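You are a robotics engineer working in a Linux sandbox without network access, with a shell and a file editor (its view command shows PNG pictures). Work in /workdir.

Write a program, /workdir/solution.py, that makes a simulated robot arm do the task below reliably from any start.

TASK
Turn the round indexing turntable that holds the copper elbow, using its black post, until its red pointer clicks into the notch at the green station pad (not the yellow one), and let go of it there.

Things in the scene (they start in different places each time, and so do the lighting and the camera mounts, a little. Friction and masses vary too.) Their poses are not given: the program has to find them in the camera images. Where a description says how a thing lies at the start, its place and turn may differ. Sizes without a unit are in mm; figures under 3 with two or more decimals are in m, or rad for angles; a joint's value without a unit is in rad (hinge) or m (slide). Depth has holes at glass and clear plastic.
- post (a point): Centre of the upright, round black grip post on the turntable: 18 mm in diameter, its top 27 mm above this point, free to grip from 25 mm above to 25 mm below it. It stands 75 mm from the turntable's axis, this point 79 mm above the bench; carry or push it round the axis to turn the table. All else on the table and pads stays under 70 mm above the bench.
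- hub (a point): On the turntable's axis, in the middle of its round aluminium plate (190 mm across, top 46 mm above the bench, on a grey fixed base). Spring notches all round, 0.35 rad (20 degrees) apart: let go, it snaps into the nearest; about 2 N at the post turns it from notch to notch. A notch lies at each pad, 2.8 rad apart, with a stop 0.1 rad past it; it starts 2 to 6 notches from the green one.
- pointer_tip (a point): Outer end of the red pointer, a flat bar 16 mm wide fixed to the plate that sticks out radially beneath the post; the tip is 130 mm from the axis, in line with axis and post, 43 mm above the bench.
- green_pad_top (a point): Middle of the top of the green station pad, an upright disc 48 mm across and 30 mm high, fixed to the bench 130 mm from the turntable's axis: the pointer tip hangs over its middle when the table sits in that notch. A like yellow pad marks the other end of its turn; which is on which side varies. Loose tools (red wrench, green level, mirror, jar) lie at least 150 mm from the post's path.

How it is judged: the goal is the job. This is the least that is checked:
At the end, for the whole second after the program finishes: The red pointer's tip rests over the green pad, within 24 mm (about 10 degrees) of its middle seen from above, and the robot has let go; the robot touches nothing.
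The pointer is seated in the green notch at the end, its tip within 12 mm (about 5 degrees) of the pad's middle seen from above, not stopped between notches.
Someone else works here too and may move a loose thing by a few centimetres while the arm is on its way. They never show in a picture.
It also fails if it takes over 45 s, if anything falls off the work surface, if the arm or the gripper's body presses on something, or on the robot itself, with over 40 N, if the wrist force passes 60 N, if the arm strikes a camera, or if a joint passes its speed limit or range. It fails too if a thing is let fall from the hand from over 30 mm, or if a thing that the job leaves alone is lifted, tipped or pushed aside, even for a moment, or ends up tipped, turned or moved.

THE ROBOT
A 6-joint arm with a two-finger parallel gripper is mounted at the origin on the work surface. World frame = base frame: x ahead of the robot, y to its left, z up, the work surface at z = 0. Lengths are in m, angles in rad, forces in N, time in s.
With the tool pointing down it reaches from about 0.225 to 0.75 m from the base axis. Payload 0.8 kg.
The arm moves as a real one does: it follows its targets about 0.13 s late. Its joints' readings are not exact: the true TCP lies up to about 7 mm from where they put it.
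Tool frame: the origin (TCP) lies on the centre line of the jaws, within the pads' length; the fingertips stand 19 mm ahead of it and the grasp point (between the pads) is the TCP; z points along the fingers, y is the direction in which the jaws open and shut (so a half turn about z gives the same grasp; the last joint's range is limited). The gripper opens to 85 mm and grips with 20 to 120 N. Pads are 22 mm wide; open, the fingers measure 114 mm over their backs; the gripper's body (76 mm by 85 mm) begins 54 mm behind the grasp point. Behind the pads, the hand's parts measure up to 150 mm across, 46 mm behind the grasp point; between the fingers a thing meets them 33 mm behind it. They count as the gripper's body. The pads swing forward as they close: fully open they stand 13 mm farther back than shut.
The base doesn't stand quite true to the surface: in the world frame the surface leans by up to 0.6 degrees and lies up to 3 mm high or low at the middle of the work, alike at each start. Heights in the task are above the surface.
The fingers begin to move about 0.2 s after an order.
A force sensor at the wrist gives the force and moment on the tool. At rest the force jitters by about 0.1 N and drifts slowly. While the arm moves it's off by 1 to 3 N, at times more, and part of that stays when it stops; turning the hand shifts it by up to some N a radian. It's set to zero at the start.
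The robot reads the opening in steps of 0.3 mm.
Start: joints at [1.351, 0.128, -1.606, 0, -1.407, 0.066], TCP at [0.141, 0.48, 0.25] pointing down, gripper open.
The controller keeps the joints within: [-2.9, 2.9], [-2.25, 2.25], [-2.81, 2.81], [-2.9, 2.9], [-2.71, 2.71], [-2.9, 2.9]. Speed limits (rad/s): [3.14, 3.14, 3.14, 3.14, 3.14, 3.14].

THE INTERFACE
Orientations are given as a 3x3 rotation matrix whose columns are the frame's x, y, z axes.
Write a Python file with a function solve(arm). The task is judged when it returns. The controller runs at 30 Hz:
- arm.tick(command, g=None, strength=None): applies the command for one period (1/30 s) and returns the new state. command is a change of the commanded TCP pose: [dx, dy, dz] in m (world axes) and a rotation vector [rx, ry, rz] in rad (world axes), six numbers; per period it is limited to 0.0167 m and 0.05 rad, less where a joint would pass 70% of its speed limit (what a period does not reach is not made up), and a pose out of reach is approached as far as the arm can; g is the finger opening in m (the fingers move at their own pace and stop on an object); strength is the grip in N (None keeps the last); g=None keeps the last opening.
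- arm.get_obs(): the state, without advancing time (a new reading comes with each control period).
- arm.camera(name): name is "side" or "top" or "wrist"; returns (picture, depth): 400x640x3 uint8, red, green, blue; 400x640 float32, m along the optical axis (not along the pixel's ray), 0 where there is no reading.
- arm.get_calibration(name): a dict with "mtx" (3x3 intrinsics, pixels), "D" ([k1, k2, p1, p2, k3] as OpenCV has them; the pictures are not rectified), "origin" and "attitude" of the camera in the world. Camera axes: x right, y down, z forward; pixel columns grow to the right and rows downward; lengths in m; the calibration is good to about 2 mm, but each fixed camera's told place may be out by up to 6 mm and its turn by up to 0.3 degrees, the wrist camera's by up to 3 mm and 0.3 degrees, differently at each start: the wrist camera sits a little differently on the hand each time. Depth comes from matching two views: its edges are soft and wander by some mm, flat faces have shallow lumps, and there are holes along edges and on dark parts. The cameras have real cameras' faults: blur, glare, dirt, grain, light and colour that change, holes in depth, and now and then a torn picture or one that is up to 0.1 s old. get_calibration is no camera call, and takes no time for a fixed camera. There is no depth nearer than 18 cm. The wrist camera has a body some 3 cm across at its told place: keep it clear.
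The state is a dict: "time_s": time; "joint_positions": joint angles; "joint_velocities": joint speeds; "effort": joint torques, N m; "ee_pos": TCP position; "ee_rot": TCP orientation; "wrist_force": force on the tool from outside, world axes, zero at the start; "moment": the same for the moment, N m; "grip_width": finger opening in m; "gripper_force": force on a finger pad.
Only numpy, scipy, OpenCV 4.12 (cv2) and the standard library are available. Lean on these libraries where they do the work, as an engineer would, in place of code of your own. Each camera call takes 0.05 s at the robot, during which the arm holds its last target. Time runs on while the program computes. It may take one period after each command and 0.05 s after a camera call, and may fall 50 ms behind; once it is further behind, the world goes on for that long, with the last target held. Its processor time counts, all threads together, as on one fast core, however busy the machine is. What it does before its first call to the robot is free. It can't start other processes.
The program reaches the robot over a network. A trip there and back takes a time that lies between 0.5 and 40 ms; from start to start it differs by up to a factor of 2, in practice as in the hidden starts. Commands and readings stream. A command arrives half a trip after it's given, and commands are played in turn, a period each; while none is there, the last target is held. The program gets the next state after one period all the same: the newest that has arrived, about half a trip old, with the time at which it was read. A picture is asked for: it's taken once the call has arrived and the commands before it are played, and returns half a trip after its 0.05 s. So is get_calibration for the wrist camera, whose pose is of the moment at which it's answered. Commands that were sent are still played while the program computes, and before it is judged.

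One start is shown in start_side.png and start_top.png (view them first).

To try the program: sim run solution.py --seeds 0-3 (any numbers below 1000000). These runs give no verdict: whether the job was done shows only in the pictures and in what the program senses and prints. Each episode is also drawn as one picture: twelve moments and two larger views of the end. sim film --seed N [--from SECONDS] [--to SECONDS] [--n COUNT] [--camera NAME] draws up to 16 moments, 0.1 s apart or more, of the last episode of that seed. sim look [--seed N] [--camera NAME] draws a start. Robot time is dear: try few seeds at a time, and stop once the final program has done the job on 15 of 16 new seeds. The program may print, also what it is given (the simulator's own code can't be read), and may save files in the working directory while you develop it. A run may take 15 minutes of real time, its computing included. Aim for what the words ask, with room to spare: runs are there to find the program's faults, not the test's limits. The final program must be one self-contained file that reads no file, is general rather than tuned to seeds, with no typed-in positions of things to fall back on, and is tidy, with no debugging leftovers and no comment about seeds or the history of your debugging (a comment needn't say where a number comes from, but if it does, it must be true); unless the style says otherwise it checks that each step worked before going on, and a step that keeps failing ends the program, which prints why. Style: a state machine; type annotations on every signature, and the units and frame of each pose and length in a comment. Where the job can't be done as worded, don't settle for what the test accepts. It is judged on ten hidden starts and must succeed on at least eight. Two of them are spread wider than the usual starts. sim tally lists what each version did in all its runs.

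View /workdir/start_side.png

View /workdir/start_top.png

```bash
cd /workdir; ls -la; sim --help; sim run --help; sim look --help; sim film --help; python3 -V
```

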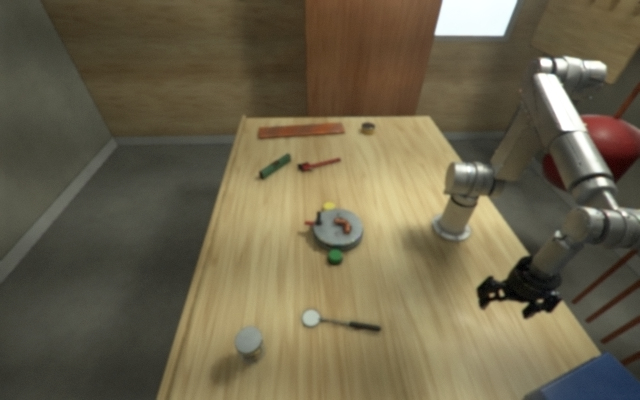

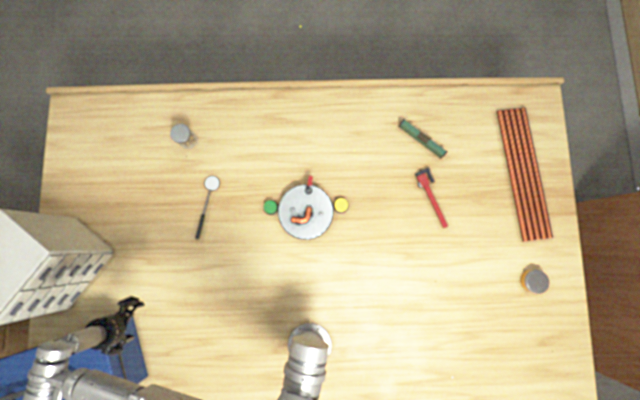

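```text
total 648
drwxr-xr-x  3 agent agent   4096 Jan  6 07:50 .
drwxr-xr-x 23 root  root    4096 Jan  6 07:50 ..
drwxr-xr-x  2 agent agent   4096 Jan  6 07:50 pics
-rw-r--r--  1 agent agent 309148 Jan  1  1970 start_side.png
-rw-r--r--  1 agent agent 337003 Jan  1  1970 start_top.png
usage: sim [-h] {run,look,film,tally} ...

positional arguments:
  {run,look,film,tally}

options:
  -h, --help            show this help message and exit
usage: sim run [-h] [--seeds SEEDS] [--film] program

positional arguments:
  program

options:
  -h, --help     show this help message and exit
  --seeds SEEDS
  --film
usage: sim look [-h] [--seed SEED] [--camera CAMERA]

options:
  -h, --help       show this help message and exit
  --seed SEED
  --camera CAMERA
usage: sim film [-h] [--seed SEED] [--from START] [--to STOP] [--n N]
                [--camera CAMERA]

options:
  -h, --help       show this help message and exit
  --seed SEED
  --from START
  --to STOP
  --n N
  --camera CAMERA
Python 3.13.15
```

```bash
cd /workdir; mkdir -p dev data; cat > dev/cap.py <<'E'
import numpy as np, pickle, time
def solve(arm):
    o=arm.get_obs(); d={'obs':o}
    for n in ('top','side','wrist'):
        d[n]=(*arm.camera(n),arm.get_calibration(n))
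    pickle.dump(d,open(f'data/cap_{time.time_ns()}.pkl','wb'))
    print(o)
    for n in ('top','side','wrist'): print(n,d[n][2])
E
sim run dev/cap.py --seeds 0-5; ls data pics
```

```text
seed 0: ran (1.52 s)
  peaks (forces smoothed over 0.04 s; joint_speed as a share of its limit): {'wrist_N': 0.01, 'joint_speed': 0.0}
  printed:
    {'time_s': 0.0, 'joint_positions': array([ 1.35067917e+00,  1.28606837e-01, -1.60639175e+00,  1.46070568e-04,
           -1.40698975e+00,  6.58492256e-02]), 'joint_velocities': array([ 0.00175378, -0.00137102, -0.00386719, -0.00162319, -0.00361619,
           -0.00052168]), 'effort': array([  0.05975389, -15.46335675,  13.88684914,  -0.55191282,
            -0.01934945,   0.01578952]), 'ee_pos': array([0.1409479 , 0.47973839, 0.25008052]), 'ee_rot': array([[ 2.81915676e-01,  9.59439159e-01, -2.27032894e-04],
           [ 9.59439101e-01, -2.81915743e-01, -3.54668830e-04],
           [-4.04287311e-04, -1.17837532e-04, -9.99999911e-01]]), 'wrist_force': array([0., 0., 0.]), 'moment': array([-2.98052229e-05, -4.19369008e-04,  2.53680674e-04]), 'gripper_force': 0.0, 'grip_width': 0.085284}
    top {'mtx': array([[334.        ,   0.        , 324.92857143],
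           [  0.        , 334.        , 200.92857143],
           [  0.        ,   0.        ,   1.        ]]), 'D': array([-0.0207,  0.    ,  0.    ,  0.    ,  0.    ]), 'origin': array([ 0.34945564, -0.0582055 ,  1.22071281]), 'attitude': array([[-0.00733565, -0.99110922,  0.13284842],
           [-0.99994901,  0.00634838, -0.00785364],
           [ 0.00694045, -0.13289926, -0.99110525]])}
    side {'mtx': array([[291.93333333,   0.        , 324.3       ],
           [  0.        , 291.93333333, 207.9       ],
           [  0.        ,   0.        ,   1.        ]]), 'D': array([0., 0., 0., 0., 0.]), 'origin': array([0.57749889, 0.77710187, 0.85422607]), 'attitude': array([[-0.9969763 ,  0.04092789, -0.06605428],
           [ 0.07642236,  0.67031531, -0.73813075],
           [ 0.01406706, -0.74094689, -0.67141628]])}
    wrist {'mtx': array([[365.57777778,   0.        , 319.5       ],
           [  0.        , 366.8       , 199.5       ],
           [  0.        ,   0.        ,   1.        ]]), 'D': array([-0.04146,  0.055  ,  0.     ,  0.     ,  0.     ]), 'origin': array([0.14306869, 0.56180768, 0.3747642 ]), 'attitude': array([[ 9.59392263e-01, -2.68031025e-01, -8.78968492e-02],
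           [-2.82074903e-01, -9.12159609e-01, -2.97319014e-01],
           [-4.85235487e-04,  3.10039057e-01, -9.50723697e-01]])}
seed 1: ran (1.54 s)
  peaks (forces smoothed over 0.04 s; joint_speed as a share of its limit): {'wrist_N': 0.01, 'joint_speed': 0.0}
  printed:
    {'time_s': 0.0, 'joint_positions': array([ 1.35070272e+00,  1.28628429e-01, -1.60642460e+00,  1.22619614e-04,
           -1.40698310e+00,  6.59115419e-02]), 'joint_velocities': array([-0.00090729,  0.00050485, -0.00329963, -0.00018179,  0.00378875,
            0.00283598]), 'effort': array([  0.06828604, -15.51495059,  13.90632246,  -0.54606976,
             0.02412847,   0.03669095]), 'ee_pos': array([0.14094089, 0.47973084, 0.2500559 ]), 'ee_rot': array([[ 2.81949188e-01,  9.59429314e-01, -2.14879566e-04],
           [ 9.59429233e-01, -2.81949255e-01, -4.06364884e-04],
           [-4.50463516e-04, -9.15874874e-05, -9.99999894e-01]]), 'wrist_force': array([0., 0., 0.]), 'moment': array([0.00486073, 0.0032403 , 0.00183157]), 'gripper_force': 0.0, 'grip_width': 0.085284}
    top {'mtx': array([[334.        ,   0.        , 324.92857143],
           [  0.        , 334.        , 200.92857143],
           [  0.        ,   0.        ,   1.        ]]), 'D': array([-0.0207,  0.    ,  0.    ,  0.    ,  0.    ]), 'origin': array([ 0.3310276 , -0.04784215,  1.24234431]), 'attitude': array([[-0.02033935, -0.98982182,  0.14085125],
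           [-0.99978976,  0.01977025, -0.00543873],
           [ 0.00259871, -0.14093226, -0.99001583]])}
    side {'mtx': array([[291.93333333,   0.        , 324.3       ],
           [  0.        , 291.93333333, 207.9       ],
           [  0.        ,   0.        ,   1.        ]]), 'D': array([0., 0., 0., 0., 0.]), 'origin': array([0.57668359, 0.79184774, 0.86964438]), 'attitude': array([[-0.99383998,  0.08741136, -0.06812738],
           [ 0.109281  ,  0.67071792, -0.73361784],
           [-0.01843228, -0.73654377, -0.67613869]])}
    wrist {'mtx': array([[365.57777778,   0.        , 319.5       ],
           [  0.        , 366.8       , 199.5       ],
           [  0.        ,   0.        ,   1.        ]]), 'D': array([-0.04146,  0.055  ,  0.     ,  0.     ,  0.     ]), 'origin': array([0.14307202, 0.56180692, 0.37476817]), 'attitude': array([[ 9.59392267e-01, -2.68031189e-01, -8.78963032e-02],
           [-2.82074889e-01, -9.12160097e-01, -2.97317531e-01],
           [-4.85129183e-04,  3.10037480e-01, -9.50724211e-01]])}
seed 2: ran (1.53 s)
  peaks (forces smoothed over 0.04 s; joint_speed as a share of its limit): {'wrist_N': 0.01, 'joint_speed': 0.0}
  printed:
    {'time_s': 0.0, 'joint_positions': array([ 1.35073444e+00,  1.28629235e-01, -1.60640945e+00,  1.43873575e-04,
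           -1.40700873e+00,  6.59304429e-02]), 'joint_velocities': array([-0.00138717, -0.00189773,  0.00243351,  0.00136678,  0.00192415,
           -0.00335123]), 'effort': array([  0.05989524, -15.54963255,  13.88531155,  -0.55269718,
            -0.01577933,  -0.02829026]), 'ee_pos': array([0.14091944, 0.47973467, 0.25006144]), 'ee_rot': array([[ 2.81940219e-01,  9.59431945e-01, -2.37794528e-04],
           [ 9.59431862e-01, -2.81940297e-01, -4.12807598e-04],
           [-4.63104656e-04, -1.11760583e-04, -9.99999887e-01]]), 'wrist_force': array([0., 0., 0.]), 'moment': array([-7.46176477e-05,  7.06157186e-04,  5.32508510e-04]), 'gripper_force': 0.0, 'grip_width': 0.085284}
    top {'mtx': array([[334.        ,   0.        , 324.92857143],
           [  0.        , 334.        , 200.92857143],
           [  0.        ,   0.        ,   1.        ]]), 'D': array([-0.0207,  0.    ,  0.    ,  0.    ,  0.    ]), 'origin': array([ 0.3422839 , -0.03133306,  1.2491573 ]), 'attitude': array([[ 0.0120261 , -0.99056621,  0.13650627],
           [-0.99941784, -0.01626637, -0.02998992],
           [ 0.03192746, -0.13606614, -0.99018516]])}
    side {'mtx': array([[291.93333333,   0.        , 324.3       ],
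           [  0.        , 291.93333333, 207.9       ],
           [  0.        ,   0.        ,   1.        ]]), 'D': array([0., 0., 0., 0., 0.]), 'origin': array([0.57370364, 0.79503456, 0.89182494]), 'attitude': array([[-0.9977552 ,  0.04443344, -0.05010215],
           [ 0.06695075,  0.67825757, -0.7317679 ],
           [ 0.00146719, -0.73347961, -0.67970987]])}
    wrist {'mtx': array([[365.57777778,   0.        , 319.5       ],
           [  0.        , 366.8       , 199.5       ],
           [  0.        ,   0.        ,   1.        ]]), 'D': array([-0.04146,  0.055  ,  0.     ,  0.     ,  0.     ]), 'origin': array([0.1430752 , 0.56180355, 0.37477208]), 'attitude': array([[ 9.59392317e-01, -2.68030998e-01, -8.78963333e-02],
           [-2.82074717e-01, -9.12160005e-01, -2.97317976e-01],
           [-4.85085881e-04,  3.10037916e-01, -9.50724069e-01]])}
seed 3: ran (1.56 s)
  peaks (forces smoothed over 0.04 s; joint_speed as a share of its limit): {'wrist_N': 0.01, 'joint_speed': 0.0}
  printed:
    {'time_s': 0.0, 'joint_positions': array([ 1.35071159e+00,  1.28624996e-01, -1.60643298e+00,  1.41196199e-04,
           -1.40695139e+00,  6.58991281e-02]), 'joint_velocities': array([-0.0020209 ,  0.00174918,  0.00040755,  0.00213279, -0.00116775,
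           -0.00244755]), 'effort': array([ 2.69646227e-02, -1.56079017e+01,  1.38764476e+01, -5.08555745e-01,
            2.78724490e-03, -5.59091091e-03]), 'ee_pos': array([0.14093284, 0.47973893, 0.25005302]), 'ee_rot': array([[ 2.81931690e-01,  9.59434454e-01, -2.26918332e-04],
           [ 9.59434386e-01, -2.81931759e-01, -3.76248155e-04],
           [-4.24960928e-04, -1.11636973e-04, -9.99999903e-01]]), 'wrist_force': array([0., 0., 0.]), 'moment': array([-0.00382658,  0.00059935,  0.0029171 ]), 'gripper_force': 0.0, 'grip_width': 0.085284}
    top {'mtx': array([[334.        ,   0.        , 324.92857143],
           [  0.        , 334.        , 200.92857143],
           [  0.        ,   0.        ,   1.        ]]), 'D': array([-0.0207,  0.    ,  0.    ,  0.    ,  0.    ]), 'origin': array([ 0.35636704, -0.04733821,  1.247948  ]), 'attitude': array([[ 0.0233149 , -0.99397221,  0.10712451],
           [-0.99972474, -0.0228999 ,  0.00510266],
           [-0.00261876, -0.10721399, -0.99423252]])}
    side {'mtx': array([[291.93333333,   0.        , 324.3       ],
           [  0.        , 291.93333333, 207.9       ],
           [  0.        ,   0.        ,   1.        ]]), 'D': array([0., 0., 0., 0., 0.]), 'origin': array([0.55704438, 0.80095935, 0.85476983]), 'attitude': array([[-0.99704241,  0.04676173, -0.06098998],
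           [ 0.07674157,  0.64855843, -0.7572864 ],
           [ 0.00414354, -0.75972712, -0.65022883]])}
    wrist {'mtx': array([[365.57777778,   0.        , 319.5       ],
           [  0.        , 366.8       , 199.5       ],
           [  0.        ,   0.        ,   1.        ]]), 'D': array([-0.04146,  0.055  ,  0.     ,  0.     ,  0.     ]), 'origin': array([0.1430703 , 0.56180575, 0.37476723]), 'attitude': array([[ 9.59392306e-01, -2.68031032e-01, -8.78963595e-02],
           [-2.82074757e-01, -9.12160196e-01, -2.97317354e-01],
           [-4.85283382e-04,  3.10037326e-01, -9.50724261e-01]])}
seed 4: ran (1.57 s)
  peaks (forces smoothed over 0.04 s; joint_speed as a share of its limit): {'wrist_N': 0.01, 'joint_speed': 0.0}
  printed:
    {'time_s': 0.0, 'joint_positions': array([ 1.35070828e+00,  1.28629420e-01, -1.60641611e+00,  1.60087115e-04,
           -1.40697818e+00,  6.58975221e-02]), 'joint_velocities': array([-0.00059108,  0.00073773, -0.00110813, -0.00173931, -0.00218365,
            0.00039369]), 'effort': array([  0.05303358, -15.58016017,  13.87627137,  -0.53709437,
            -0.05096623,  -0.02147916]), 'ee_pos': array([0.14092891, 0.47973799, 0.25005764]), 'ee_rot': array([[ 2.81936274e-01,  9.59433101e-01, -2.48239227e-04],
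           [ 9.59433032e-01, -2.81936354e-01, -3.86172326e-04],
           [-4.40494175e-04, -1.29292928e-04, -9.99999895e-01]]), 'wrist_force': array([0., 0., 0.]), 'moment': array([ 0.00067881, -0.00126959,  0.00594107]), 'gripper_force': 0.0, 'grip_width': 0.085284}
    top {'mtx': array([[334.        ,   0.        , 324.92857143],
           [  0.        , 334.        , 200.92857143],
           [  0.        ,   0.        ,   1.        ]]), 'D': array([-0.0207,  0.    ,  0.    ,  0.    ,  0.    ]), 'origin': array([ 0.33357404, -0.06016391,  1.24348058]), 'attitude': array([[ 0.01322336, -0.98929021,  0.14536169],
           [-0.99984953, -0.01144963,  0.01303201],
           [-0.0112281 , -0.14551214, -0.98929275]])}
    side {'mtx': array([[291.93333333,   0.        , 324.3       ],
           [  0.        , 291.93333333, 207.9       ],
           [  0.        ,   0.        ,   1.        ]]), 'D': array([0., 0., 0., 0., 0.]), 'origin': array([0.59195662, 0.76365154, 0.88413647]), 'attitude': array([[-0.99113044,  0.08714168, -0.10033329],
           [ 0.13281773,  0.67488589, -0.72587085],
           [ 0.00445991, -0.73275873, -0.68047391]])}
    wrist {'mtx': array([[365.57777778,   0.        , 319.5       ],
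           [  0.        , 366.8       , 199.5       ],
           [  0.        ,   0.        ,   1.        ]]), 'D': array([-0.04146,  0.055  ,  0.     ,  0.     ,  0.     ]), 'origin': array([0.14307258, 0.56180819, 0.37476875]), 'attitude': array([[ 9.59392237e-01, -2.68031359e-01, -8.78961120e-02],
           [-2.82074991e-01, -9.12160285e-01, -2.97316856e-01],
           [-4.85101498e-04,  3.10036779e-01, -9.50724440e-01]])}
seed 5: ran (1.52 s)
  peaks (forces smoothed over 0.04 s; joint_speed as a share of its limit): {'wrist_N': 0.01, 'joint_speed': 0.0}
  printed:
    {'time_s': 0.0, 'joint_positions': array([ 1.35071336e+00,  1.28604439e-01, -1.60642223e+00,  1.05268307e-04,
           -1.40697371e+00,  6.58679192e-02]), 'joint_velocities': array([ 0.00087514,  0.00388773, -0.00188964, -0.00345622,  0.00077845,
           -0.00058218]), 'effort': array([  0.05692539, -15.65227169,  13.83686266,  -0.51895983,
            -0.06152628,   0.01836906]), 'ee_pos': array([0.14094131, 0.47973476, 0.25006969]), 'ee_rot': array([[ 2.81894420e-01,  9.59445413e-01, -1.90363787e-04],
           [ 9.59445342e-01, -2.81894474e-01, -3.75214103e-04],
           [-4.13659949e-04, -7.68728870e-05, -9.99999911e-01]]), 'wrist_force': array([0., 0., 0.]), 'moment': array([-0.00571763, -0.00201095, -0.00048779]), 'gripper_force': 0.0, 'grip_width': 0.085284}
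    top {'mtx': array([[334.        ,   0.        , 324.92857143],
           [  0.        , 334.        , 200.92857143],
           [  0.        ,   0.        ,   1.        ]]), 'D': array([-0.0207,  0.    ,  0.    ,  0.    ,  0.    ]), 'origin': array([ 0.34281291, -0.03664955,  1.23206261]), 'attitude': array([[-0.01609891, -0.99170064,  0.12755651],
           [-0.99963333,  0.0131857 , -0.02365026],
           [ 0.02177205, -0.12789049, -0.99154929]])}
    side {'mtx': array([[291.93333333,   0.        , 324.3       ],
           [  0.        , 291.93333333, 207.9       ],
           [  0.        ,   0.        ,   1.        ]]), 'D': array([0., 0., 0., 0., 0.]), 'origin': array([0.55900464, 0.78931493, 0.87361558]), 'attitude': array([[-0.99498727,  0.08146876, -0.05799288],
           [ 0.09752465,  0.66223876, -0.74291908],
           [-0.02211956, -0.74485077, -0.66686435]])}
    wrist {'mtx': array([[365.57777778,   0.        , 319.5       ],
           [  0.        , 366.8       , 199.5       ],
           [  0.        ,   0.        ,   1.        ]]), 'D': array([-0.04146,  0.055  ,  0.     ,  0.     ,  0.     ]), 'origin': array([0.14307294, 0.56180373, 0.3747694 ]), 'attitude': array([[ 9.59392263e-01, -2.68031025e-01, -8.78968492e-02],
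           [-2.82074903e-01, -9.12159609e-01, -2.97319014e-01],
           [-4.85235487e-04,  3.10039057e-01, -9.50723697e-01]])}
6 run
data:
cap_1799221896895440743.pkl
cap_1799221896921017591.pkl
cap_1799221896924027731.pkl
cap_1799221896962040779.pkl
cap_1799221899800689330.pkl
cap_1799221900084179063.pkl

pics:
```

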